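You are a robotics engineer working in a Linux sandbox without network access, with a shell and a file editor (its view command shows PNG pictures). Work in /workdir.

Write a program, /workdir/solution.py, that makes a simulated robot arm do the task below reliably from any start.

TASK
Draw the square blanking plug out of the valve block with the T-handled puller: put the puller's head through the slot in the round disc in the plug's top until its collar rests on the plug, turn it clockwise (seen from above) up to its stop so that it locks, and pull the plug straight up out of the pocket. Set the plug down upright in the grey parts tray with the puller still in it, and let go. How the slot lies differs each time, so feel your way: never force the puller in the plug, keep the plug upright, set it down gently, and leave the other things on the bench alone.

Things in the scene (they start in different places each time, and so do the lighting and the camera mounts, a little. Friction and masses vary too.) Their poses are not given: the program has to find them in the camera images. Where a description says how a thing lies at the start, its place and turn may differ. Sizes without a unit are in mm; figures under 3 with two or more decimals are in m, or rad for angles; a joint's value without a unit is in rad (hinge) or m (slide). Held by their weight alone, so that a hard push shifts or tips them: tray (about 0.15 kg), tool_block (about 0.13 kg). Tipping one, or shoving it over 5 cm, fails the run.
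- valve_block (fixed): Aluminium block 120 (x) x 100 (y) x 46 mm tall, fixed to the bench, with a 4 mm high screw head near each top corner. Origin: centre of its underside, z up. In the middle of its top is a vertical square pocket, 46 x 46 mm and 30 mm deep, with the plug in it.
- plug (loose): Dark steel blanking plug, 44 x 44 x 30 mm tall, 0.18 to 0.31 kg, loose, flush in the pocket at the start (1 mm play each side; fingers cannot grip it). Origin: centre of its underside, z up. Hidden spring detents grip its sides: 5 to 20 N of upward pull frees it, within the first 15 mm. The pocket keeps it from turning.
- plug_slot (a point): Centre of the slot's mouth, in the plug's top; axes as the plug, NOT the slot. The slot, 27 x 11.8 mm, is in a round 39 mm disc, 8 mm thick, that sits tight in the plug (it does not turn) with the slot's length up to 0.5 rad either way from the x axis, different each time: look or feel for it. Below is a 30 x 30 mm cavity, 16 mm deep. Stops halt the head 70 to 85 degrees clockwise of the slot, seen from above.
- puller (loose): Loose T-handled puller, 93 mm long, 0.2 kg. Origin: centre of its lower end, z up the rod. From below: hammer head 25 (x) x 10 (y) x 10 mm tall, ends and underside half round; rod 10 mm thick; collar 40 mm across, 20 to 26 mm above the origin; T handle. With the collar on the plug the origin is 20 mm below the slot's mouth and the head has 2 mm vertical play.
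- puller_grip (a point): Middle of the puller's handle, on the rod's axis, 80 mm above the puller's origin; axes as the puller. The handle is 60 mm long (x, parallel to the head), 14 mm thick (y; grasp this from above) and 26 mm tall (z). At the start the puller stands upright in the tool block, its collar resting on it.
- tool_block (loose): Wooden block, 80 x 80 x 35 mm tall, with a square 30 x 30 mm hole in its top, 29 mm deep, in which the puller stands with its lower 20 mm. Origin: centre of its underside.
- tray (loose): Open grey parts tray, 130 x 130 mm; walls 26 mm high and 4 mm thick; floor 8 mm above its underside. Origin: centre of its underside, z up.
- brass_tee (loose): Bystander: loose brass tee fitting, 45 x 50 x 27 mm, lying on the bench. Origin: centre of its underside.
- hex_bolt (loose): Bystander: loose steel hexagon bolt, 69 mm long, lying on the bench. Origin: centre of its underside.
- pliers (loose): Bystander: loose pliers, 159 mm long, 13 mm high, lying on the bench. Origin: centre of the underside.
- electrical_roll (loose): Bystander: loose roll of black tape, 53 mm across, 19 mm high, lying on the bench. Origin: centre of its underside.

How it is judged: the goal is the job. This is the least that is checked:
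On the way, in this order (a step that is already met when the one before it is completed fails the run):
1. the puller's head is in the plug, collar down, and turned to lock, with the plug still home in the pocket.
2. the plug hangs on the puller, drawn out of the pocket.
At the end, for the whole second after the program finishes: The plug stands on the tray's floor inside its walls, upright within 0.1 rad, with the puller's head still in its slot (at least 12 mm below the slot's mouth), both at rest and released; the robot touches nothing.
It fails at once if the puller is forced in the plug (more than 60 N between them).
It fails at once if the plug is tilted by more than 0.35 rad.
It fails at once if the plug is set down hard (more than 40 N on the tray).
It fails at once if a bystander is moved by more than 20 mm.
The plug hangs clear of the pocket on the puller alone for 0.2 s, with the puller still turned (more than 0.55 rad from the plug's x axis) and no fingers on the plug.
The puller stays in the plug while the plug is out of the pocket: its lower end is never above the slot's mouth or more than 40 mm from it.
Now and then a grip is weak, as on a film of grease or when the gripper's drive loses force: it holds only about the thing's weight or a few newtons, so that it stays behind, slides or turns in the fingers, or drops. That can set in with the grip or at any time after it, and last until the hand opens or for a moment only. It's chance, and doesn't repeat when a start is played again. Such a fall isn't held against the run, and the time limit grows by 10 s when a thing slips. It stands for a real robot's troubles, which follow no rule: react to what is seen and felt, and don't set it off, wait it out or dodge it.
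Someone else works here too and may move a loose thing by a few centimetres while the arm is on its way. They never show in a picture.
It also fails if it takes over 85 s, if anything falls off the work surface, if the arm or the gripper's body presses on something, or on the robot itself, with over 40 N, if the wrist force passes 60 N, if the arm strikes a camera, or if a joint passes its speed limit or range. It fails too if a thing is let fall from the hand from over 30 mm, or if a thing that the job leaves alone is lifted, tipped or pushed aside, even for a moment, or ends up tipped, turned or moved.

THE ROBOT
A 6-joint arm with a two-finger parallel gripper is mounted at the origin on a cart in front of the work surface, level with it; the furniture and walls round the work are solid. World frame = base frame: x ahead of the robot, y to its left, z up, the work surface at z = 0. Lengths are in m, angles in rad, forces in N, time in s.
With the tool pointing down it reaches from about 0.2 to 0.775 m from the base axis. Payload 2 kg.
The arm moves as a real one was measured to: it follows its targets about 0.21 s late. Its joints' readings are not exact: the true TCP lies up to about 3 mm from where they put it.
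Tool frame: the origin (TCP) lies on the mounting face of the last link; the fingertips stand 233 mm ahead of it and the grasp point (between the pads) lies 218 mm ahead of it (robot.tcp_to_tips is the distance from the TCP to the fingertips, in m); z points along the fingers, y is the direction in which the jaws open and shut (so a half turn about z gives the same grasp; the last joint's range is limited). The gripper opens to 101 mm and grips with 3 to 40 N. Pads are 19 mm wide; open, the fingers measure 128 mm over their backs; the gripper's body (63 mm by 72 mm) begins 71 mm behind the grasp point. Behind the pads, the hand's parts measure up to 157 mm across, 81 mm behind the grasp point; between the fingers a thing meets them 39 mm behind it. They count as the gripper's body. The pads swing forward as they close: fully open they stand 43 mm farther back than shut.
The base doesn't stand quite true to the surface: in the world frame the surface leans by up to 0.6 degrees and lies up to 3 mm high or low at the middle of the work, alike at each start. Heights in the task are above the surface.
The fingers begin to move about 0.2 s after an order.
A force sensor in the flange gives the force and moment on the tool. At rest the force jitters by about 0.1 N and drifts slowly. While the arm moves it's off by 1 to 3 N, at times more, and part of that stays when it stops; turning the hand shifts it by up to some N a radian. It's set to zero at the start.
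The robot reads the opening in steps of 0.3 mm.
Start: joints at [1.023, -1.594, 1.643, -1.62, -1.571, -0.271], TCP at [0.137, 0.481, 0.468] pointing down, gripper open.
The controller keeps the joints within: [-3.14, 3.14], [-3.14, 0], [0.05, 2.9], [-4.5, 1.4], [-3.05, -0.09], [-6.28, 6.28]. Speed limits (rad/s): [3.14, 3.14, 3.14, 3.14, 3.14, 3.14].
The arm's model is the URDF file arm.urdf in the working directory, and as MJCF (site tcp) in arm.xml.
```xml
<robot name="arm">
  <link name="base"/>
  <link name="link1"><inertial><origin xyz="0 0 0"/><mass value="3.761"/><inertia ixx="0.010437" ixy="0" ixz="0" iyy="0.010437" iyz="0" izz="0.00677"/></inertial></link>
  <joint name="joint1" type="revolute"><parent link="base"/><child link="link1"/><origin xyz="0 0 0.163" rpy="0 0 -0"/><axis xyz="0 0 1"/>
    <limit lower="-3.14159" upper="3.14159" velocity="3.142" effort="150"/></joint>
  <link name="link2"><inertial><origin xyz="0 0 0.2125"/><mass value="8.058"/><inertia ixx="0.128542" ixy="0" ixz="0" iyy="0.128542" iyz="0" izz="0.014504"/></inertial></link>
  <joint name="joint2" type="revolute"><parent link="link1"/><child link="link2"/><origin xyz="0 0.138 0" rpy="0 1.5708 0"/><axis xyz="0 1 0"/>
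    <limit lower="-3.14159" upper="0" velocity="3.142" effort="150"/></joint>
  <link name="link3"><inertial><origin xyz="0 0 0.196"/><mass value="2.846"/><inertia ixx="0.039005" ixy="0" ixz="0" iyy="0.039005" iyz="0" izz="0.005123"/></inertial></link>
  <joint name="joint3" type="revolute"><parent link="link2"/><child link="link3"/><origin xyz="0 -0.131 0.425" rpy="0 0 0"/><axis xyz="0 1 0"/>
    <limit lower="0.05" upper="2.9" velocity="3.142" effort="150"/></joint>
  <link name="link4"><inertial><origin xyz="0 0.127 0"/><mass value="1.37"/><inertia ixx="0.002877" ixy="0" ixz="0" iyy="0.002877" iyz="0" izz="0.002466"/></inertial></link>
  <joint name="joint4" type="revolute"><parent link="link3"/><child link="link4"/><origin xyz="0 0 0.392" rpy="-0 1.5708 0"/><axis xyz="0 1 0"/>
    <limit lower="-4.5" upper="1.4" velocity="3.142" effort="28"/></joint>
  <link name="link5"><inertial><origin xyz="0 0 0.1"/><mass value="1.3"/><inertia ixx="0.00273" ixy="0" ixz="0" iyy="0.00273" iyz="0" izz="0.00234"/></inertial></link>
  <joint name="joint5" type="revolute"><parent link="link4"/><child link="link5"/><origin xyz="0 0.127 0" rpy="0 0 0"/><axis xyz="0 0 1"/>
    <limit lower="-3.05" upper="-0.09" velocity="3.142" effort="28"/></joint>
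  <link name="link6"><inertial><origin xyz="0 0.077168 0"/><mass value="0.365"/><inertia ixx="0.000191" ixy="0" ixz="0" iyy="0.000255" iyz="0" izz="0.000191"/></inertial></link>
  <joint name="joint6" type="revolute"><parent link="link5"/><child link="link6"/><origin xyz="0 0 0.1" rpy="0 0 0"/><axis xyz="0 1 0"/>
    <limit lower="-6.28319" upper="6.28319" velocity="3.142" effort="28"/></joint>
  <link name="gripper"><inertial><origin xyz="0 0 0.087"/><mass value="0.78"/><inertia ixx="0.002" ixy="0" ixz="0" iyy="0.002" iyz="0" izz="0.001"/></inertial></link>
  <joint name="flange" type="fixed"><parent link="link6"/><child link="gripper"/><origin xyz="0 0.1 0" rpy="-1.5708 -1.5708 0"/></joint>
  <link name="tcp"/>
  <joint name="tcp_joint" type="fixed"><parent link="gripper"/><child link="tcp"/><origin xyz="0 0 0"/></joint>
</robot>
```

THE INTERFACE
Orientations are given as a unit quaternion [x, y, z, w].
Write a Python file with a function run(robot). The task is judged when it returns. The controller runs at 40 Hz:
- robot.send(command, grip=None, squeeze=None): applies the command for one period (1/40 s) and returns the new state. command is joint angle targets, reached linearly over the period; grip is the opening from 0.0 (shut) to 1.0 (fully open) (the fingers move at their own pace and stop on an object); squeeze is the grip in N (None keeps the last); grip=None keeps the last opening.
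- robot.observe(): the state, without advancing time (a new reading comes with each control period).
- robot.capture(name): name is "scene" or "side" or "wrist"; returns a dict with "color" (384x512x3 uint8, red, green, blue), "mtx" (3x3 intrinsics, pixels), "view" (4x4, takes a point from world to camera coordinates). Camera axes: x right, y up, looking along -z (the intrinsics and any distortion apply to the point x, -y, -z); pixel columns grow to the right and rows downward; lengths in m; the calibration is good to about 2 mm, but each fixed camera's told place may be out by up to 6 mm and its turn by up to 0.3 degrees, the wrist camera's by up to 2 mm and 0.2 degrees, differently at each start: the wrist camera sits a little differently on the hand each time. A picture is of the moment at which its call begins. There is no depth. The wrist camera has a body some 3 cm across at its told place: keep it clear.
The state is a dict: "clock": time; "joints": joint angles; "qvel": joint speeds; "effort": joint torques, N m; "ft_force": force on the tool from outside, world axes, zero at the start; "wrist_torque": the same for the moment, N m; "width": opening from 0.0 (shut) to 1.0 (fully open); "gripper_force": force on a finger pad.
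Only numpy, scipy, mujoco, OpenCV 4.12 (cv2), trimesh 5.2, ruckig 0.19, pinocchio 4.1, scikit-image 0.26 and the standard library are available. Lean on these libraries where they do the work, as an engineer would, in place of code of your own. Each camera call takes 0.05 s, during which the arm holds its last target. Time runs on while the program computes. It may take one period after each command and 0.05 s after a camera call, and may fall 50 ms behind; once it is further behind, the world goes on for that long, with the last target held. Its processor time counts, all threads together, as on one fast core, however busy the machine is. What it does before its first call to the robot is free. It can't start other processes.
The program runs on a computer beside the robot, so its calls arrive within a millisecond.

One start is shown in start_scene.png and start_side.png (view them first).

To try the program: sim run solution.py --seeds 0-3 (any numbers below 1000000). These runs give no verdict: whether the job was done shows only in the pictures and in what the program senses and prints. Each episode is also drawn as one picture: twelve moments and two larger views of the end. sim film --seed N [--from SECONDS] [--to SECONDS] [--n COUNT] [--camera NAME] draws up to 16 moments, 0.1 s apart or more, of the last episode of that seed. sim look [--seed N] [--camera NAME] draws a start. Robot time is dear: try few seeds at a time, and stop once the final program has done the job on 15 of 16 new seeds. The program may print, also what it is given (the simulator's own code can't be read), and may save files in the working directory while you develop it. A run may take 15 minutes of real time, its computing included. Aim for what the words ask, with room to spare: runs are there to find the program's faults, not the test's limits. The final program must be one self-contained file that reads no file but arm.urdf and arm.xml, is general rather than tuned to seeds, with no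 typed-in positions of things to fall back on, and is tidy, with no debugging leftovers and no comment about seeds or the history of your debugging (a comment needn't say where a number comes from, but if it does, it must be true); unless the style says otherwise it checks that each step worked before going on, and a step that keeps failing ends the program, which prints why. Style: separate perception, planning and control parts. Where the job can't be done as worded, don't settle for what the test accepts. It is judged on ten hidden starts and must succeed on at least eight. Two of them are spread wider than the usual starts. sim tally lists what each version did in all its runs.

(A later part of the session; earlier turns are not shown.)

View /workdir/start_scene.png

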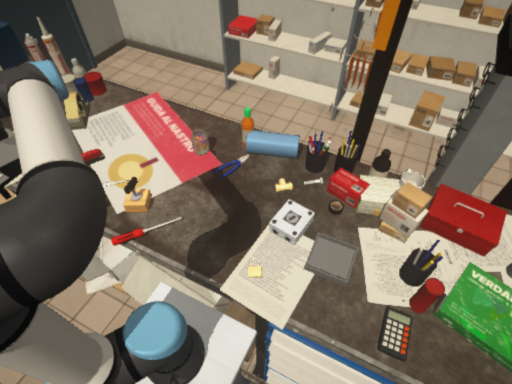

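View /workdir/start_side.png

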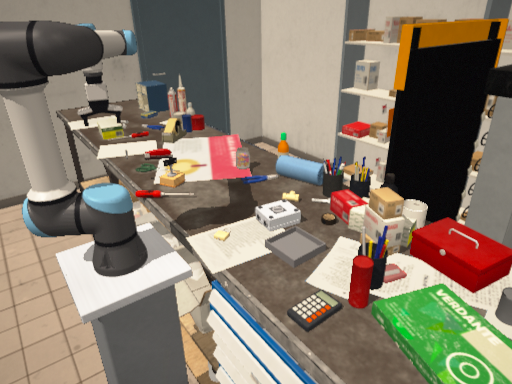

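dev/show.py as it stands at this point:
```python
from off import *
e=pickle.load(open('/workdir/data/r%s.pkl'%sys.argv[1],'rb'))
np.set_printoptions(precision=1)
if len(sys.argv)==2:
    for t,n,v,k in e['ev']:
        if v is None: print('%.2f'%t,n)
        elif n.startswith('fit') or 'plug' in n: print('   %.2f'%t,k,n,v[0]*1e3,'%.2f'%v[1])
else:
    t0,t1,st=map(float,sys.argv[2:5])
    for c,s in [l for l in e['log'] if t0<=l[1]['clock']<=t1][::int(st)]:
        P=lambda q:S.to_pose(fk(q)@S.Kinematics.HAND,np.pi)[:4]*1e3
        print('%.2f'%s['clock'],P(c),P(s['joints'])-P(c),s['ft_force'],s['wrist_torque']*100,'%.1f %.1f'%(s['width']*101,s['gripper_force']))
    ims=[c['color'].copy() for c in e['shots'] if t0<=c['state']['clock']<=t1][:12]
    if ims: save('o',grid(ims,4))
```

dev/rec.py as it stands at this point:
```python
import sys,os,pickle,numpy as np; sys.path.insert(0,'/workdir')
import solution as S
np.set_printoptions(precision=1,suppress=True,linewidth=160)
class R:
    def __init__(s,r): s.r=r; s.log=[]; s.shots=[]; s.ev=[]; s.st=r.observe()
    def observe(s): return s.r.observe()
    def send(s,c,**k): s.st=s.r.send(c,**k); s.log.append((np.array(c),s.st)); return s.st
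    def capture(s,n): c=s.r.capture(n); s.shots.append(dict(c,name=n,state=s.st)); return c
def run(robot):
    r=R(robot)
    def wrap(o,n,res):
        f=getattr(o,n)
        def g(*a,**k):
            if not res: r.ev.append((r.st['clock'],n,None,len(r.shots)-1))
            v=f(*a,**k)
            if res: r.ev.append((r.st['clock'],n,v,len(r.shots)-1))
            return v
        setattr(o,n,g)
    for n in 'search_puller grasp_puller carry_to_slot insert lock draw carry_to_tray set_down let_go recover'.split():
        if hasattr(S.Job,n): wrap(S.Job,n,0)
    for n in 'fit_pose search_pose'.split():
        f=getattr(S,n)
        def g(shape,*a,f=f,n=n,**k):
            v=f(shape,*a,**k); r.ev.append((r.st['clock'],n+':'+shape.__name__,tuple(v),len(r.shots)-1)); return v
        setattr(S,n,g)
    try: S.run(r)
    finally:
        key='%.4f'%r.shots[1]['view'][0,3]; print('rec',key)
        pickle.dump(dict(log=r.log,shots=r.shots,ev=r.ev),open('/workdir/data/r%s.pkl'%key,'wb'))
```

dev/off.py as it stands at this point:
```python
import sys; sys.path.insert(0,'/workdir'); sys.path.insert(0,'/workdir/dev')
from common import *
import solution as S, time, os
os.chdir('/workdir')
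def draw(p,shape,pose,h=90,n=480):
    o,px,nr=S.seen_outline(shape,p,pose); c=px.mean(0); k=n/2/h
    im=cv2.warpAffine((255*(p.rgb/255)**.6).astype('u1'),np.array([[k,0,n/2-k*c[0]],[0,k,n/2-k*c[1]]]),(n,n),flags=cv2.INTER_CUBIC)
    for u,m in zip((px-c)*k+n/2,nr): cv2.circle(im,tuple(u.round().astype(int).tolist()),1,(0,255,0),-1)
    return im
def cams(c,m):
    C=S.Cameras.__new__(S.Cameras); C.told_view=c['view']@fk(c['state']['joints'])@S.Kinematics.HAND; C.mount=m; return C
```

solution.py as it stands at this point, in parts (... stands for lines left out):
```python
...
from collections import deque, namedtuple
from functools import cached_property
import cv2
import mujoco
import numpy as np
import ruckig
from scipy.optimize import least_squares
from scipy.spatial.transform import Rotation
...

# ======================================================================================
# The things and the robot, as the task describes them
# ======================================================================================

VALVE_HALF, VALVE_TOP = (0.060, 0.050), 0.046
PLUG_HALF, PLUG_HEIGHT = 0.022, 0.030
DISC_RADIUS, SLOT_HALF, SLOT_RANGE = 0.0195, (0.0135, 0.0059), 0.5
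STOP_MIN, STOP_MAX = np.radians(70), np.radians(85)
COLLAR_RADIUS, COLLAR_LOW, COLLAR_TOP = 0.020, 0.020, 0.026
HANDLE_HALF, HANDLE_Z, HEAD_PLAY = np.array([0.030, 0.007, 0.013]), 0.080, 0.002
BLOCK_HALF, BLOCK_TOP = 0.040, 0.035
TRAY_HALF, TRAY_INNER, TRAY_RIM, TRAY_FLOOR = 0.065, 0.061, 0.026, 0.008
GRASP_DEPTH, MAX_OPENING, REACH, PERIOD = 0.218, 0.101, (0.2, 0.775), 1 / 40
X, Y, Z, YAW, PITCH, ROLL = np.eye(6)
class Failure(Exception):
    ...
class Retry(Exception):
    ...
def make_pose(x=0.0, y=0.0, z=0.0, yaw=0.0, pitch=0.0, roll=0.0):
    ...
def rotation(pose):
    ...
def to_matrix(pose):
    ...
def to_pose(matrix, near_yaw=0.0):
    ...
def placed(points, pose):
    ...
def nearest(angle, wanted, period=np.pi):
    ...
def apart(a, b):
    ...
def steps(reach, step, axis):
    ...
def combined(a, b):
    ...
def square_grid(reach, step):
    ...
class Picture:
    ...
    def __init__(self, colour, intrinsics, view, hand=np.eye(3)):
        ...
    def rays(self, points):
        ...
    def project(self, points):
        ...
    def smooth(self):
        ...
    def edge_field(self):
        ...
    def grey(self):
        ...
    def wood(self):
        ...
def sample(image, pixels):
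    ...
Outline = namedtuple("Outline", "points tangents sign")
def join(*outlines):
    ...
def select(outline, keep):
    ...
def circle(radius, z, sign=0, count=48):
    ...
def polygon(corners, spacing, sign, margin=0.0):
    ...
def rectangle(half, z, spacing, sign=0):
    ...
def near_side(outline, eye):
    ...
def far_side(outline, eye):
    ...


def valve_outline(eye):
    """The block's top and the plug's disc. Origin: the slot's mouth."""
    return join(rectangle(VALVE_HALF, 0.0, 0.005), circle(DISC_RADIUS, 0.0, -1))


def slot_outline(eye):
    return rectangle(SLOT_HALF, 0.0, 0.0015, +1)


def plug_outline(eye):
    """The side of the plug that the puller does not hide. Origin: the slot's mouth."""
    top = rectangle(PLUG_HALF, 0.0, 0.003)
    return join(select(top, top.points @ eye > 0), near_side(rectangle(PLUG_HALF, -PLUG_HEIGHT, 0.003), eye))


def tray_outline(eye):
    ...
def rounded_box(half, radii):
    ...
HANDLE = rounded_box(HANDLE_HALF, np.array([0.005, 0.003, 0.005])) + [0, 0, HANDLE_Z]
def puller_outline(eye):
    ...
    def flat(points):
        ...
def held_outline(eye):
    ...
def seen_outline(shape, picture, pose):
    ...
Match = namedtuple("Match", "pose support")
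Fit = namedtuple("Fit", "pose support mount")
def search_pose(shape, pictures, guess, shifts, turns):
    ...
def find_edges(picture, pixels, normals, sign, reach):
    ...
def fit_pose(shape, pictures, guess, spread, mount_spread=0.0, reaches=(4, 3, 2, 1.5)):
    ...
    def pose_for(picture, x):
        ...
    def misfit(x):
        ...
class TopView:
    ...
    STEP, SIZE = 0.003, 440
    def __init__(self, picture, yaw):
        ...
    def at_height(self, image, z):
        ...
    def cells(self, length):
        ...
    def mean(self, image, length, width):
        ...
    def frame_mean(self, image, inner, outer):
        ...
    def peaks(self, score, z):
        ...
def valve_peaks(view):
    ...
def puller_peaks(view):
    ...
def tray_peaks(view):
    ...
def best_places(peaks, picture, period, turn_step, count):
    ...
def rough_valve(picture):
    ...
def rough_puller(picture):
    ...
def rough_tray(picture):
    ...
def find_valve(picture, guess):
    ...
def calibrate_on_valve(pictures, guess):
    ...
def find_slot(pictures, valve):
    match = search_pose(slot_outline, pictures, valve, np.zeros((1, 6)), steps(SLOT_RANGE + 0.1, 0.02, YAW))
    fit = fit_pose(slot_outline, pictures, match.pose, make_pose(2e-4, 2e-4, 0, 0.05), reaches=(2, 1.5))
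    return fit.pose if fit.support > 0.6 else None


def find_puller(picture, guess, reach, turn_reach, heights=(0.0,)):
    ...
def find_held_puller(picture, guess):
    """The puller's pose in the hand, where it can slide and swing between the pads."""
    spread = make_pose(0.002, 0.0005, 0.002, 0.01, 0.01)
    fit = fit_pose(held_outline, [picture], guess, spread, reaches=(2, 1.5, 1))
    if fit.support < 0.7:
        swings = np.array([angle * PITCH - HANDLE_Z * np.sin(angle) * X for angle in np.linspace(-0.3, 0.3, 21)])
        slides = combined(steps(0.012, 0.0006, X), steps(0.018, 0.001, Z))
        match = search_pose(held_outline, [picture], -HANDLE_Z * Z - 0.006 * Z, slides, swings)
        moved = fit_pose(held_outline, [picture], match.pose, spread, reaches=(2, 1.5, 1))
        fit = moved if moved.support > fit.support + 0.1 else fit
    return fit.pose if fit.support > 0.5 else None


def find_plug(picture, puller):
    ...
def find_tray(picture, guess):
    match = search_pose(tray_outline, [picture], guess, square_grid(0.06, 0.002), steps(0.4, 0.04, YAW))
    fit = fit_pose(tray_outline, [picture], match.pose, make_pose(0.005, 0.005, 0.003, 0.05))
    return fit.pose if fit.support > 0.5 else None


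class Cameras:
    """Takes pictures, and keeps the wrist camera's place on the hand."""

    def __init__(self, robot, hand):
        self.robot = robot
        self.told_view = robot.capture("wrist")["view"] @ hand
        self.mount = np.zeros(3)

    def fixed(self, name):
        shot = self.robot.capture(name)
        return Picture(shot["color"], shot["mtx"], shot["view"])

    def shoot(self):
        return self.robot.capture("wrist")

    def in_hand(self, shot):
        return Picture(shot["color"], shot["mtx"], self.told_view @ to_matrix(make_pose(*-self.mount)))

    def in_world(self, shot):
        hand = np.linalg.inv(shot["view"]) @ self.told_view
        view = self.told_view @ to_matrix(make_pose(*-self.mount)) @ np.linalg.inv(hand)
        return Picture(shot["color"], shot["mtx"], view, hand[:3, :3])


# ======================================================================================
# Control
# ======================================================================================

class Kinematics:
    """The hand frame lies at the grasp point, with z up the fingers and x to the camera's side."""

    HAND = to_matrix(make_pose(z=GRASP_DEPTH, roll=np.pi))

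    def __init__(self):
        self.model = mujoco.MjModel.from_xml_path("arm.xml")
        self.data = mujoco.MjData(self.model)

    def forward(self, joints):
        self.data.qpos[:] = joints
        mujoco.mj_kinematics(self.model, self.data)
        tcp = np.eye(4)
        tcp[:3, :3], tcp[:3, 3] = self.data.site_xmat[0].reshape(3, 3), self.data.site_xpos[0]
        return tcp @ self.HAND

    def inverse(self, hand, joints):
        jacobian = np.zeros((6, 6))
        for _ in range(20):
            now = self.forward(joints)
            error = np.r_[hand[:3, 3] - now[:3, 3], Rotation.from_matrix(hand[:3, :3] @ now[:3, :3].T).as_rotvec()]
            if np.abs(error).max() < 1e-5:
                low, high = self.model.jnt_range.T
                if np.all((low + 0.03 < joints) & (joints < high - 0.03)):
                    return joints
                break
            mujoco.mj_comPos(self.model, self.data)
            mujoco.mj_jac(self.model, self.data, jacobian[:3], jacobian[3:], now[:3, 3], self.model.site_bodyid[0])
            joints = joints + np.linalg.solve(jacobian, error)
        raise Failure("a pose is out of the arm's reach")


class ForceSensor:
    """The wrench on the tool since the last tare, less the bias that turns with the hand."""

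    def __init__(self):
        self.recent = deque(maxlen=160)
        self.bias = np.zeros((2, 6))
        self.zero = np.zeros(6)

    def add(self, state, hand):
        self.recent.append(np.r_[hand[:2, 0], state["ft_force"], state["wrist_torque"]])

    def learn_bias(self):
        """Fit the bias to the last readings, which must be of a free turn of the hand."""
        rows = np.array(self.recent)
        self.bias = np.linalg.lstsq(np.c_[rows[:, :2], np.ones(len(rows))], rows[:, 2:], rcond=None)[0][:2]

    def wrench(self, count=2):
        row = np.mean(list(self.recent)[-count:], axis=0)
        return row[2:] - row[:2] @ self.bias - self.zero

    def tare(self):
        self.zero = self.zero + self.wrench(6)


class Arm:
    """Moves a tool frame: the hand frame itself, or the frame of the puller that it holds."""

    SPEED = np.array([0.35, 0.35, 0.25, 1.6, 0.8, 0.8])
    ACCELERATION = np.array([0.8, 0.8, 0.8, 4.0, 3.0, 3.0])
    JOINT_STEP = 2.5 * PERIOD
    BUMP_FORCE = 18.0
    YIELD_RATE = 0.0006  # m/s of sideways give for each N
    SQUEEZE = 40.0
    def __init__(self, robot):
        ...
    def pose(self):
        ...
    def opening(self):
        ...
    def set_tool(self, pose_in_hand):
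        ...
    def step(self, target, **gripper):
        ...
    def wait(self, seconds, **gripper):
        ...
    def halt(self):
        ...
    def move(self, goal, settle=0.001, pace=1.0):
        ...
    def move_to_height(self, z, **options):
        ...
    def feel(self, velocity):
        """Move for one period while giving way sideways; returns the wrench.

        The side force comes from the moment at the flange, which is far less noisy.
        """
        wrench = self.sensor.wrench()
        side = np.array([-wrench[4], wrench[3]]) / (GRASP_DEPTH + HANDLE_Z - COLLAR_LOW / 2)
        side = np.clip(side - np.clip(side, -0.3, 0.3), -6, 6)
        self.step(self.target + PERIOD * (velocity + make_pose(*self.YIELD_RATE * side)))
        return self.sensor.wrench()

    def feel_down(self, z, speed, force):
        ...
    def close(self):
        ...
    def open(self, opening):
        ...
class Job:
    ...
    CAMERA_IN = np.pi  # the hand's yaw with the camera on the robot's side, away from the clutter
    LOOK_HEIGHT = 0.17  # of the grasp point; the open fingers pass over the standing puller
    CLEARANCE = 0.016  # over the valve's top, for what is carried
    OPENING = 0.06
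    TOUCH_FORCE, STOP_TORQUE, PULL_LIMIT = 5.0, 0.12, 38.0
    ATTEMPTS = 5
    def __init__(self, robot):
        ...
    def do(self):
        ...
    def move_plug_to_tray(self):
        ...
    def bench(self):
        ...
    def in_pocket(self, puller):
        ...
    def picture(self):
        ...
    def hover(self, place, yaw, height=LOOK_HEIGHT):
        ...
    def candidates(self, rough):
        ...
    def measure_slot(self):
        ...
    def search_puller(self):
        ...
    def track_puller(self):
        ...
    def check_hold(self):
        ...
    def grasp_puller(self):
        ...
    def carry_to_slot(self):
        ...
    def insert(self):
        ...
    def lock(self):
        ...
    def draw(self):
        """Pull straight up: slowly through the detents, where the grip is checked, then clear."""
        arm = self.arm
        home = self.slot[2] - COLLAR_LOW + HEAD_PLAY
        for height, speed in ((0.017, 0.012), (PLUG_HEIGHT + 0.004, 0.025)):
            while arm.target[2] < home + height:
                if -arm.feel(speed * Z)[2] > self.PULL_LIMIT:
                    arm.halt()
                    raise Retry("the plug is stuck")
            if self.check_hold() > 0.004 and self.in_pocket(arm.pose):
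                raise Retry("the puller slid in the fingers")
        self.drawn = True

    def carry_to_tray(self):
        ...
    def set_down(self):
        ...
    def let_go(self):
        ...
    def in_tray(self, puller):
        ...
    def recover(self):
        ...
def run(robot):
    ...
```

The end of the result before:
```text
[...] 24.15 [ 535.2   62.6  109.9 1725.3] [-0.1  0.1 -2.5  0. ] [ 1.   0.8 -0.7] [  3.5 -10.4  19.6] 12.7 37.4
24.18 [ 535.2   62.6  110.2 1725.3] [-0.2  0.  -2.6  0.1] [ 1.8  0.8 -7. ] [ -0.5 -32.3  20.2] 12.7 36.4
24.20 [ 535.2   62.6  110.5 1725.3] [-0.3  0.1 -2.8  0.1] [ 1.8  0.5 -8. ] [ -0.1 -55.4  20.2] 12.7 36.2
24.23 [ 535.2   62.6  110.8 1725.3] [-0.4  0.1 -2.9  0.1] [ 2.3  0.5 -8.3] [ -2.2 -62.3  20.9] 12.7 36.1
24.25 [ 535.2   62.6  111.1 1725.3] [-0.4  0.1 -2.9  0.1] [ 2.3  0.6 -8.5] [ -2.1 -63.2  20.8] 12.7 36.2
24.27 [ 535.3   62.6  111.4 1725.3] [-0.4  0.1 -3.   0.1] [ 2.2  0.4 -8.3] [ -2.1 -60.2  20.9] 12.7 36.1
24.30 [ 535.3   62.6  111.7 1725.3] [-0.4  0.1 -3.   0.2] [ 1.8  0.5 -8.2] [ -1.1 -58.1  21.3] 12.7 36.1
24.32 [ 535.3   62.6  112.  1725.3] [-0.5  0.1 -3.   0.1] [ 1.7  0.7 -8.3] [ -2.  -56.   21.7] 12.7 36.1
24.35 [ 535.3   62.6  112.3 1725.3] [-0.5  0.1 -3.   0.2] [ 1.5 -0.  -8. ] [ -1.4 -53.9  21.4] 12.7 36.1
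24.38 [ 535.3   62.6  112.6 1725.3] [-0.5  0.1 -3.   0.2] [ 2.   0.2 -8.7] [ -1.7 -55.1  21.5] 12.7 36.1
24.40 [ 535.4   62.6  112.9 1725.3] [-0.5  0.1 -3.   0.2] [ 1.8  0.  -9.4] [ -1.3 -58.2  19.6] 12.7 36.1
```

```bash
cd /workdir/dev; python3 show.py -0.1933 12.9 15.1 1 | awk '{print $1,$(NF-1),$NF}' | tr '\n' ';'; echo; python3 show.py -0.1933 13.4 14.6 2; cd ..; python3 - <<'E'
s=open('solution.py').read()
s=s.replace('''def slot_outline(eye):
    return rectangle(SLOT_HALF, 0.0, 0.0015, +1)''','''def slot_outline(eye):
    """The slot's mouth, and the lower edge of its far walls: in shadow only that one shows."""
    lower = far_side(rectangle(SLOT_HALF, -DISC_THICKNESS, 0.0015), eye)
    crossing = lower.points + (eye - lower.points) * DISC_THICKNESS / (eye[2] + DISC_THICKNESS)
    return join(rectangle(SLOT_HALF, 0.0, 0.0015, +1), select(lower, (np.abs(crossing[:, :2]) < SLOT_HALF).all(1)))''')
s=s.replace("DISC_RADIUS, SLOT_HALF, SLOT_RANGE = 0.0195, (0.0135, 0.0059), 0.5","DISC_RADIUS, DISC_THICKNESS, SLOT_HALF, SLOT_RANGE = 0.0195, 0.008, (0.0135, 0.0059), 0.5")
s=s.replace("return fit.pose if fit.support > 0.6 else None","return fit.pose if fit.support > 0.5 else None")
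s=s.replace('''        self.step(self.target + PERIOD * (velocity + make_pose(*self.YIELD_RATE * side)))''','''        twist = 0.0 if velocity[3] else wrench[5] - np.clip(wrench[5], -0.04, 0.04)
        self.step(self.target + PERIOD * (velocity + make_pose(*self.SIDE_GIVE * side, yaw=self.TWIST_GIVE * twist)))''')
s=s.replace("YIELD_RATE = 0.0006  # m/s of sideways give for each N","SIDE_GIVE, TWIST_GIVE = 0.0006, 0.3  # m/s for each N, rad/s for each N m")
s=s.replace("if self.check_hold() > 0.004 and self.in_pocket","if self.check_hold() > 0.005 and self.in_pocket")
open('solution.py','w').write(s)
E
sim run dev/rec.py --seeds 4-11
```

```text
12.92 13.0 43.6;12.99 13.0 43.6;13.02 13.0 43.6;13.04 13.0 43.6;13.07 13.0 43.6;13.09 13.0 43.6;13.12 13.0 43.6;13.14 13.0 43.6;13.17 13.0 43.6;13.19 13.0 43.6;13.22 13.0 43.6;13.24 13.0 43.6;13.27 13.0 43.6;13.29 13.0 43.6;13.32 13.0 43.6;13.34 13.0 43.6;13.37 13.0 43.6;13.39 13.0 43.6;13.42 13.0 43.6;13.44 13.0 43.6;13.47 13.0 43.6;13.49 13.0 43.6;13.52 13.0 43.6;13.54 13.0 43.6;13.57 13.0 43.6;13.59 13.0 43.6;13.62 13.0 43.6;13.64 13.0 43.6;13.67 13.0 43.6;13.69 13.0 43.6;13.72 13.0 43.6;13.74 13.0 43.6;13.77 13.0 43.6;13.79 13.0 43.6;13.82 13.0 43.6;13.84 13.0 43.6;13.87 13.0 43.6;13.89 13.0 43.6;13.92 13.0 43.6;13.94 13.0 43.6;13.97 13.0 43.6;13.99 13.0 43.6;14.02 13.0 43.6;14.04 13.0 43.6;14.07 13.0 43.6;14.09 13.0 43.6;14.12 13.0 43.6;14.14 13.0 43.6;14.17 13.0 43.6;14.19 13.0 43.6;14.22 13.0 43.6;14.24 13.0 43.6;14.27 13.0 43.6;14.29 13.0 43.6;14.32 13.0 43.6;14.34 13.0 43.6;14.37 13.0 34.0;14.39 13.0 27.1;14.42 13.3 20.5;14.44 13.3 18.4;14.47 13.3 16.5;14.49 12.1 43.3;14.52 12.1 43.3;14.54 12.1 43.3;14.57 12.1 43.3;14.59 12.1 43.3;14.62 12.1 43.3;14.64 12.1 43.3;14.67 12.1 43.3;14.69 12.1 43.3;14.72 12.1 43.3;14.74 12.1 43.3;14.77 12.1 43.3;14.79 12.1 43.3;14.82 12.1 43.3;14.84 12.1 43.3;14.87 12.1 43.3;14.89 12.1 43.3;14.92 12.1 43.3;14.94 12.1 43.3;14.97 12.1 43.3;14.99 12.1 43.3;15.02 12.1 43.3;15.04 12.1 43.3;15.07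 12.1 43.3;15.09 12.1 43.3;
13.42 [ 416.6  285.1  137.9 2715.6] [ -0.1  -0.  -18.3  -0. ] [-8.6 -4.  -2.3] [-13.4  31.1  -4.6] 13.0 43.6
13.47 [ 416.6  285.1  139.3 2715.6] [  0.    0.  -14.7   0. ] [-9.  -4.4 -2.1] [-15.8  31.1  -4.4] 13.0 43.6
13.52 [ 416.6  285.1  139.5 2715.6] [  0.1   0.  -10.7   0. ] [-8.8 -3.8 -1.6] [-13.9  29.7  -4.2] 13.0 43.6
13.57 [ 416.6  285.1  139.5 2715.6] [ 0.1  0.1 -7.2 -0. ] [-8.9 -4.7 -2. ] [-16.2  28.9  -4.2] 13.0 43.6
13.62 [ 416.7  284.6  139.5 2716.1] [-0.   0.5 -4.7 -0.5] [-8.4 -4.7 -2.3] [-15.9  29.   -2.1] 13.0 43.6
13.67 [ 417.1  283.   139.5 2717.9] [-0.3  2.  -3.1 -2.3] [-8.2 -4.7 -2.3] [-14.9  29.   -3.3] 13.0 43.6
13.72 [ 417.8  279.5  139.5 2721.9] [-1.1  5.3 -2.  -6. ] [-8.5 -4.4 -2.5] [-10.   29.4  -2.8] 13.0 43.6
13.77 [ 418.9  274.   139.5 2728.1] [ -2.1  10.1  -1.3 -11.2] [-8.4 -4.1 -2.1] [-6.4 30.9 -2. ] 13.0 43.6
13.82 [ 420.4  266.5  139.5 2736.5] [ -3.3  16.   -0.9 -17.6] [-8.6 -4.3 -2.3] [-3.  33.4 -3.4] 13.0 43.6
13.87 [ 422.3  257.   139.5 2747.2] [ -4.7  22.7  -0.6 -24.9] [-9.4 -3.4 -1.8] [ 1.3 34.6 -4.4] 13.0 43.6
13.92 [ 424.7  245.4  139.5 2760.1] [ -6.2  29.8  -0.5 -32.8] [-9.5 -4.4 -2.5] [-0.1 34.1 -2.6] 13.0 43.6
13.97 [ 427.4  231.9  139.5 2775.3] [ -7.6  37.2  -0.3 -41.1] [-9.6 -3.6 -1.2] [ 3.4 34.3 -3.7] 13.0 43.6
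14.02 [ 430.6  216.5  139.5 2792.7] [ -9.   44.8  -0.3 -49.5] [-9.2 -3.7 -2.1] [ 3.3 34.  -3.9] 13.0 43.6
14.07 [ 434.   199.6  139.5 2811.6] [-10.3  51.9  -0.2 -57.4] [-8.8 -3.3 -1.6] [ 1.4 34.9 -2.4] 13.0 43.6
14.12 [ 437.6  182.1  139.5 2831.2] [-11.3  57.7  -0.1 -64. ] [-8.5 -4.1 -1.8] [ 0.3 33.4 -4.6] 13.0 43.6
14.17 [ 441.1  164.6  139.5 2850.9] [-11.9  61.9  -0.1 -68.7] [-8.9 -3.7 -1.1] [-4.6 32.8 -3.2] 13.0 43.6
14.22 [ 444.7  147.1  139.5 2870.6] [-12.2  64.7  -0.1 -72. ] [-8.6 -4.8 -2.2] [-7.2 32.1 -3.9] 13.0 43.6
14.27 [ 448.3  129.6  139.5 2890.3] [-12.4  66.6  -0.1 -74.3] [-9.3 -6.  -2.5] [-10.   31.5  -4.2] 13.0 43.6
14.32 [ 451.8  112.1  139.5 2910. ] [-12.5  67.8  -0.1 -75.7] [-9.1 -5.  -1.6] [-14.6  30.5  -4.2] 13.0 43.6
14.37 [ 455.4   94.6  139.5 2929.6] [-12.5  68.6  -0.  -76.7] [-9.  -4.3 -2.4] [17.9 21.5 -5.5] 13.0 34.0
14.42 [ 459.    77.1  139.5 2949.3] [-12.5  69.1  -0.1 -77.3] [-8.6 -5.4 -1.9] [-18.3  30.   -4.3] 13.3 20.5
14.47 [ 462.5   59.6  139.5 2968.9] [-12.4  69.4   0.  -77.7] [-8.2 -5.6 -0.7] [-17.2  28.4  -5. ] 13.3 16.5
14.52 [ 466.    42.8  139.5 2987.9] [-12.3  69.   -0.1 -77.3] [-8.7 -5.1 -1.8] [-18.1  29.5  -4.1] 12.1 43.3
14.57 [ 469.1   27.3  139.5 3005.3] [-11.9  67.2  -0.1 -75.2] [-8.6 -6.7 -1.5] [-21.8  30.3  -4.4] 12.1 43.3
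seed 4: ran (34.39 s, 2.14 s of it while the program computed)
  peaks (forces smoothed over 0.04 s; joint_speed as a share of its limit): {'wrist_N': 12.38, 'joint_speed': 0.59}
  printed:
    Done: the plug stands in the tray with the puller in it.
    rec -0.1998
seed 5: ran (36.14 s, 2.14 s of it while the program computed)
  peaks (forces smoothed over 0.04 s; joint_speed as a share of its limit): {'wrist_N': 11.94, 'joint_speed': 0.51}
  printed:
    Done: the plug stands in the tray with the puller in it.
    rec -0.1850
seed 6: ran (43.99 s, 5.52 s of it while the program computed)
  peaks (forces smoothed over 0.04 s; joint_speed as a share of its limit): {'wrist_N': 11.69, 'joint_speed': 0.71}
  printed:
    12.2 s: the puller slid in the fingers; taking a fresh grip
    Done: the plug stands in the tray with the puller in it.
    rec -0.1847
seed 7: ran (34.5 s, 2.2 s of it while the program computed)
  peaks (forces smoothed over 0.04 s; joint_speed as a share of its limit): {'wrist_N': 11.26, 'joint_speed': 0.5}
  printed:
    Done: the plug stands in the tray with the puller in it.
    rec -0.1963
seed 8: ran (34.77 s, 2.24 s of it while the program computed)
  peaks (forces smoothed over 0.04 s; joint_speed as a share of its limit): {'wrist_N': 11.37, 'joint_speed': 0.65}; upsets: ['tray was moved 16 mm at 26.7 s']
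  printed:
    Done: the plug stands in the tray with the puller in it.
    rec -0.2037
seed 9: ran (35.07 s, 2.14 s of it while the program computed)
  peaks (forces smoothed over 0.04 s; joint_speed as a share of its limit): {'wrist_N': 13.07, 'joint_speed': 0.61}; upsets: ['tray was moved 22 mm at 27.1 s']
  printed:
    Done: the plug stands in the tray with the puller in it.
    rec -0.1846
seed 10: ran (35.64 s, 2.22 s of it while the program computed)
  peaks (forces smoothed over 0.04 s; joint_speed as a share of its limit): {'wrist_N': 12.12, 'joint_speed': 0.51}
  printed:
    Done: the plug stands in the tray with the puller in it.
    rec -0.2024
seed 11: ran (34.94 s, 2.22 s of it while the program computed)
  peaks (forces smoothed over 0.04 s; joint_speed as a share of its limit): {'wrist_N': 11.44, 'joint_speed': 0.5}
  printed:
    Done: the plug stands in the tray with the puller in it.
    rec -0.1902
seed 4 drawn, picture: /workdir/pics/film_36_4.png
seed 5 drawn, picture: /workdir/pics/film_36_5.png
seed 6 drawn, picture: /workdir/pics/film_36_6.png
seed 7 drawn, picture: /workdir/pics/film_36_7.png
seed 8 drawn, picture: /workdir/pics/film_36_8.png
seed 9 drawn, picture: /workdir/pics/film_36_9.png
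seed 10 drawn, picture: /workdir/pics/film_36_10.png
seed 11 drawn, picture: /workdir/pics/film_36_11.png
8 run
```

```bash
cd /workdir/dev; cat > summ.py <<'E'
from off import *
fs=sorted(glob.glob('data/r-*'),key=os.path.getmtime)[-int(sys.argv[1]):]; ims=[]
for f in fs:
    e=pickle.load(open(f,'rb')); ev=e['ev']
    sup=lambda k:'%.2f'%min([v[1] for t,n,v,_ in ev if n==k] or [9])
    G=np.array([(s['clock'],s['width']*101,s['gripper_force']) for c,s in e['log'] if s['gripper_force']>1])[4:-6]
    H=np.array([v[0] for t,n,v,k in ev if n=='fit_pose:held_outline'])*1e3
    T={n:t for t,n,v,k in ev if v is None}
    def yaw(t): return S.to_pose(fk([s for c,s in e['log'] if s['clock']>=t][0]['joints'])@S.Kinematics.HAND,2.5)[3]
    pu=[v[0] for t,n,v,k in ev if n=='fit_pose:puller_outline'][-1]; tr=[v[0] for t,n,v,k in ev if n=='fit_pose:tray_outline'] or [pu]
    print(f[6:13],'sup',*[k[0]+sup('fit_pose:%s_outline'%k) for k in 'valve slot puller held tray'.split()],'plug',sup('search_pose:plug_outline'),'w %.1f-%.1f F %.0f/%.0f'%(G[:,1].min(),G[:,1].max(),G[:,2].min(),np.median(G[:,2])),'hz %.1f..%.1f hx %.1f..%.1f'%(H[:,2].min(),H[:,2].max(),H[:,0].min(),H[:,0].max()),'turn %.0f'%np.degrees(yaw(T['lock'])-yaw(T['draw'])) if 'draw' in T else '','end',((pu-tr[-1])[:3]*1e3).round(1))
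    ims.append(e['shots'][-1]['color'][:300,86:426])
save('o',grid(ims,4))
E
python3 summ.py 12; python3 show.py -0.1847 | head -40; python3 show.py -0.1847 11.2 14.5 3; python3 summ.py 12 >/dev/null
```

View /workdir/pics/o.png

```text
-0.1933 sup v0.91 s0.99 p0.83 h0.51 t0.80 plug 0.90 w 12.1-13.3 F 17/43 hz -86.5..-79.7 hx -0.4..1.1 turn 83 end [ 0.2  0.7 21. ]
-0.2080 sup v0.94 s0.67 p0.84 h0.80 t0.82 plug 0.67 w 12.7-13.0 F 55/56 hz -79.4..-78.6 hx -0.4..1.7 turn 83 end [-0.6 -0.3 19.9]
-0.1967 sup v0.99 s0.99 p0.87 h0.80 t0.58 plug 0.68 w 13.0-13.0 F 93/94 hz -79.4..-78.8 hx -0.1..1.3 turn 83 end [ 0.5  4.3 21. ]
-0.2076 sup v0.95 s1.00 p0.87 h0.83 t0.84 plug 0.90 w 12.7-13.9 F 28/32 hz -82.7..-78.7 hx -1.4..0.1 turn 87 end [ 0.5  1.3 19.3]
-0.1850 sup v0.97 s0.87 p0.86 h0.88 t0.80 plug 0.89 w 13.6-13.9 F 35/35 hz -78.9..-78.2 hx -1.3..0.4 turn 84 end [ 0.3  1.6 19.7]
-0.1998 sup v0.93 s0.91 p0.89 h0.88 t0.81 plug 0.87 w 13.3-13.9 F 34/36 hz -79.7..-79.3 hx -1.6..-0.2 turn 84 end [ 0.7  1.2 19.5]
-0.1963 sup v0.88 s0.97 p0.89 h0.88 t0.89 plug 0.86 w 13.0-13.0 F 94/96 hz -79.2..-78.8 hx -0.1..0.7 turn 83 end [ 0.8  0.4 19. ]
-0.1847 sup v0.98 s0.97 p0.87 h0.57 t0.90 plug 0.95 w 12.7-16.7 F 3/48 hz -86.5..-78.3 hx 0.2..0.9 turn 83 end [ 0.4  0.6 19.5]
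-0.2024 sup v0.97 s0.90 p0.89 h0.91 t0.71 plug 0.77 w 13.0-13.6 F 34/36 hz -79.9..-79.3 hx -1.7..-0.2 turn 85 end [-1.1  3.3 21.3]
-0.1846 sup v0.95 s0.84 p0.86 h0.89 t0.69 plug 0.71 w 12.7-13.0 F 53/54 hz -79.5..-78.8 hx 0.1..1.2 turn 83 end [ 0.2 -0.2 21.6]
-0.2037 sup v1.00 s0.96 p0.86 h0.86 t0.93 plug 0.92 w 13.0-13.0 F 86/86 hz -79.7..-78.9 hx -0.0..0.9 turn 83 end [ 0.6  1.1 18.3]
-0.1902 sup v0.94 s0.90 p0.91 h0.80 t0.89 plug 0.82 w 12.7-13.6 F 24/37 hz -81.3..-80.1 hx -0.1..1.9 turn 83 end [ 0.5 -0.9 20. ]
   2.15 2 fit_pose:valve_outline [496.9  78.4  45.1 -48.3   0.    0. ] 1.00
   5.47 4 fit_pose:valve_outline [496.8  76.9  44.6 -50.2   0.    0. ] 0.98
   5.47 4 fit_pose:slot_outline [496.8  76.9  44.6 -51.5   0.    0. ] 0.97
6.15 search_puller
   7.72 5 fit_pose:puller_outline [ 405.3  318.    13.5 3332.     0.     0. ] 0.94
7.72 grasp_puller
   9.83 6 fit_pose:puller_outline [ 405.1  318.1   14.  3335.5    0.     0. ] 0.91
   10.73 7 fit_pose:puller_outline [ 405.   318.1   14.1 3335.4    0.     0. ] 0.87
11.66 carry_to_slot
   12.16 8 fit_pose:held_outline [  0.9   0.  -81.6   4.9  -7.2   0. ] 0.57
   12.16 8 fit_pose:held_outline [  0.7   0.1 -86.5   0.8   7.3   0. ] 0.95
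12.16 recover
   15.29 9 fit_pose:puller_outline [ 405.4  318.3   12.6 3334.     0.     0. ] 0.95
15.29 grasp_puller
   19.52 10 fit_pose:puller_outline [ 405.   318.2   14.3 3336.6    0.     0. ] 0.92
   20.42 11 fit_pose:puller_outline [ 405.2  318.3   13.8 3335.4    0.     0. ] 0.88
21.34 carry_to_slot
   21.84 12 fit_pose:held_outline [  0.2   0.1 -79.3   0.3   5.5   0. ] 0.95
23.89 insert
   23.89 13 fit_pose:held_outline [  0.4   0.1 -78.5   1.8   7.1   0. ] 0.91
   27.94 14 fit_pose:held_outline [  0.9   0.1 -78.3   1.6   1.8   0. ] 0.91
27.94 lock
32.27 draw
   33.67 15 fit_pose:held_outline [  0.3   0.1 -78.4   2.1   7.7   0. ] 0.89
   34.42 16 fit_pose:held_outline [  0.2   0.1 -78.5   2.4   9.    0. ] 0.91
34.42 carry_to_tray
   34.89 17 fit_pose:held_outline [  0.3   0.  -78.5   2.6   8.5  -0. ] 0.92
   34.89 18 search_pose:plug_outline [ 496.8   77.3   86.2 1458.5    0.     0. ] 0.95
   36.57 19 fit_pose:tray_outline [ 495.3 -178.    -1.6  185.1    0.     0. ] 0.90
36.57 set_down
   36.57 20 fit_pose:held_outline [  0.3   0.1 -78.3   2.4   9.8   0. ] 0.92
   37.53 21 fit_pose:tray_outline [ 495.3 -178.    -1.8  184.5    0.     0. ] 0.90
   37.53 22 fit_pose:held_outline [  0.2   0.1 -78.5   1.9   9.4   0. ] 0.92
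40.74 let_go
   42.34 23 fit_pose:puller_outline [ 495.6 -177.2   18.  1674.9   -0.2    0. ] 0.90
   42.34 24 fit_pose:tray_outline [ 495.2 -177.8   -1.6  185.     0.     0. ] 0.96
11.21 [ 405.1  318.1   93.  3335.5] [ 0.  0.  0. -0.] [-6.6 -4.4  0.3] [-10.7  18.   14.6] 45.5 0.0
11.28 [ 405.1  318.1   93.  3335.5] [ 0. -0.  0. -0.] [-7.  -4.2  0.3] [-10.5  18.4  14.2] 35.9 0.0
11.36 [ 405.1  318.1   93.  3335.5] [-0.  0.  0. -0.] [-6.6 -4.3  0.2] [-11.2  18.   13.1] 26.3 0.0
11.43 [ 405.1  318.1   93.  3335.5] [ 0.  0.  0. -0.] [-6.9 -3.5  1.9] [10.2 29.9 14.7] 16.7 3.1
11.51 [ 405.1  318.1   93.  3335.5] [0.4 0.3 0.6 0.1] [-7.  -3.8  6.5] [10.  27.5 13.7] 13.0 63.1
11.58 [ 405.1  318.1   93.  3335.5] [0.4 0.3 0.6 0. ] [-6.5 -3.8  7.2] [ 7.4 25.7 13.1] 13.0 63.3
11.66 [ 405.6  318.4   93.7 3335.5] [ 0.2  0.1  0.3 -0. ] [-7.5 -4.7 12.7] [-24.1  65.8  13.1] 13.0 40.6
11.73 [ 405.6  318.4   94.1 3335.5] [ 0.2  0.1 -0.1 -0. ] [-6.9 -4.   9.6] [-12.8  40.2  13. ] 13.3 30.7
11.81 [ 405.6  318.3   96.9 3335.5] [ 0.2  0.1 -2.8 -0. ] [-6.5 -4.   6.7] [-6.9 24.1 14.2] 13.3 28.2
11.88 [ 405.6  318.3  100.9 3335.5] [-0.1 -0.  -6.3  0. ] [-6.6 -4.3 -1.5] [-12.   19.4  12.2] 13.3 23.1
11.96 [ 405.6  318.4  103.5 3335.5] [-0.2 -0.1 -7.3 -0. ] [-6.1 -4.7 -2.4] [-13.1  18.   12.8] 13.0 25.4
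12.03 [ 405.6  318.4  103.9 3335.5] [-0.1 -0.1 -5.  -0. ] [-6.6 -3.9 -1.6] [-14.7  20.8  12.6] 13.0 25.4
12.11 [ 405.6  318.4  103.9 3335.5] [-0.1 -0.  -2.8  0. ] [-6.5 -4.5 -1.7] [-17.1  20.2  13. ] 13.0 25.5
12.32 [ 405.6  318.4  103.9 3335.5] [-0.1 -0.  -0.5  0. ] [-6.2 -4.7 -1.9] [-15.5  18.   12.3] 12.7 25.5
12.39 [ 405.6  318.4  103.9 3335.5] [-0.1 -0.  -0.3  0. ] [-6.5 -4.8 -1.4] [-14.2  18.4  11.3] 12.7 25.5
12.47 [ 405.6  318.4  103.9 3335.5] [-0.1 -0.  -0.2  0. ] [-6.3 -4.5 -1.3] [-13.4  18.5  11.8] 12.7 25.5
12.54 [ 405.6  318.4  103.9 3335.5] [-0.1 -0.  -0.2  0. ] [-6.3 -5.1 -1.2] [-12.8  16.   11.9] 12.7 25.5
12.62 [ 405.6  318.4  103.7 3335.5] [-0.1 -0.   0.  -0. ] [-6.2 -5.2 -1.2] [-12.3  17.5  11.5] 12.7 25.5
12.69 [ 405.6  318.4  103.1 3335.5] [-0.1 -0.   0.6  0. ] [-6.4 -4.7 -1. ] [-15.4  18.8  11.6] 12.7 25.5
12.77 [ 405.6  318.4  102.5 3335.5] [0.  0.  1.2 0. ] [-7.1 -5.3  2.6] [-23.3  44.2  11.2] 12.7 26.0
12.84 [ 405.5  318.3  101.9 3335.5] [0.1 0.  1.5 0. ] [-6.9 -4.7  2.6] [-23.9  31.8  11.2] 12.7 26.3
12.92 [ 405.5  318.3  101.3 3335.5] [0.2 0.1 1.7 0. ] [-6.3 -4.7  3.1] [-20.6  20.   11.1] 12.7 26.7
12.99 [ 405.5  318.3  100.7 3335.5] [ 0.2  0.1  1.8 -0. ] [-6.1 -4.4  2.9] [-19.1  17.5  11.9] 12.7 27.3
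13.07 [ 405.5  318.3  100.1 3335.5] [0.2 0.1 1.8 0. ] [-5.9 -5.2  2.7] [-21.5  17.2  12. ] 12.7 27.9
13.14 [ 405.5  318.3   99.5 3335.5] [ 0.2  0.1  1.8 -0. ] [-6.  -4.3  2.9] [-20.   17.7  11.8] 12.7 28.5
13.22 [ 405.5  318.3   98.9 3335.5] [ 0.2  0.1  1.9 -0. ] [-5.6 -4.3  3.2] [-19.2  16.4  11.6] 12.7 29.1
13.29 [ 405.5  318.3   98.3 3335.5] [ 0.2  0.1  1.9 -0. ] [-5.9 -4.7  3.2] [-20.8  16.9  11.4] 12.7 29.8
13.37 [ 405.5  318.3   97.7 3335.5] [ 0.2  0.1  1.9 -0. ] [-6.  -4.9  3.6] [-21.3  17.9  11.7] 12.7 30.5
13.44 [ 405.5  318.3   97.5 3335.5] [ 0.2  0.1  1.5 -0. ] [-6.1 -4.5  3.3] [-20.9  16.4  12.6] 12.7 31.2
13.52 [ 405.5  318.3   97.5 3335.5] [ 0.2  0.1  1.  -0. ] [-5.8 -4.6  3.2] [-20.8  16.4  12.5] 12.7 31.6
13.59 [ 405.5  318.3   97.5 3335.5] [ 0.2  0.1  0.6 -0. ] [-6.  -4.7  3.4] [-20.1  16.4  12.1] 13.0 29.5
13.67 [ 405.5  318.3   97.5 3335.5] [ 0.2  0.1  0.4 -0. ] [-6.  -4.9  3.4] [-19.2  15.1  11. ] 13.0 29.4
13.74 [ 405.5  318.3   97.5 3335.5] [0.2 0.1 0.4 0. ] [-5.9 -5.   3.4] [-21.6  17.   10.8] 13.0 29.4
13.82 [ 405.5  318.3   97.5 3335.5] [ 0.2  0.1  0.3 -0. ] [-6.1 -4.6  3.6] [-20.9  16.3  10.9] 13.0 29.4
13.89 [ 405.5  318.3   97.5 3335.5] [ 0.2  0.1  0.3 -0. ] [-5.7 -4.8  3.5] [-22.5  17.1  11.2] 13.0 29.4
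13.97 [ 405.5  318.3   97.5 3335.5] [ 0.   0.   0.1 -0. ] [-6.2 -4.9 -0.2] [-14.4  19.5  12. ] 21.1 0.0
14.04 [ 405.5  318.3   97.5 3335.5] [-0.  0.  0.  0.] [-6.  -4.8  0.2] [-14.9  18.5  11.8] 30.7 0.0
14.12 [ 405.5  318.3   97.5 3335.5] [-0. -0. -0. -0.] [-6.2 -4.9  0.3] [-12.3  19.4  11.8] 40.2 0.0
14.19 [ 405.5  318.3   97.5 3335.5] [ 0. -0.  0.  0.] [-6.2 -4.6  0. ] [-14.   20.1  11.3] 49.8 0.0
14.27 [ 405.5  318.3   97.5 3335.5] [ 0.  0.  0. -0.] [-6.2 -4.6  0. ] [-13.5  18.6  11. ] 59.1 0.0
14.34 [ 405.5  318.3   98.  3335.5] [-0.  -0.  -0.4 -0. ] [-5.9 -4.5  0.3] [-12.7  18.3  11.3] 60.1 0.0
14.42 [ 405.5  318.3  101.1 3335.5] [-0.  -0.  -3.5  0. ] [-6.2 -4.3 -0.3] [-12.7  19.   11.8] 60.1 0.0
14.49 [ 405.5  318.3  108.6 3335.5] [ -0.1  -0.  -10.2  -0. ] [-5.9 -4.6  0.2] [-12.7  18.7  13.3] 60.1 0.0
```

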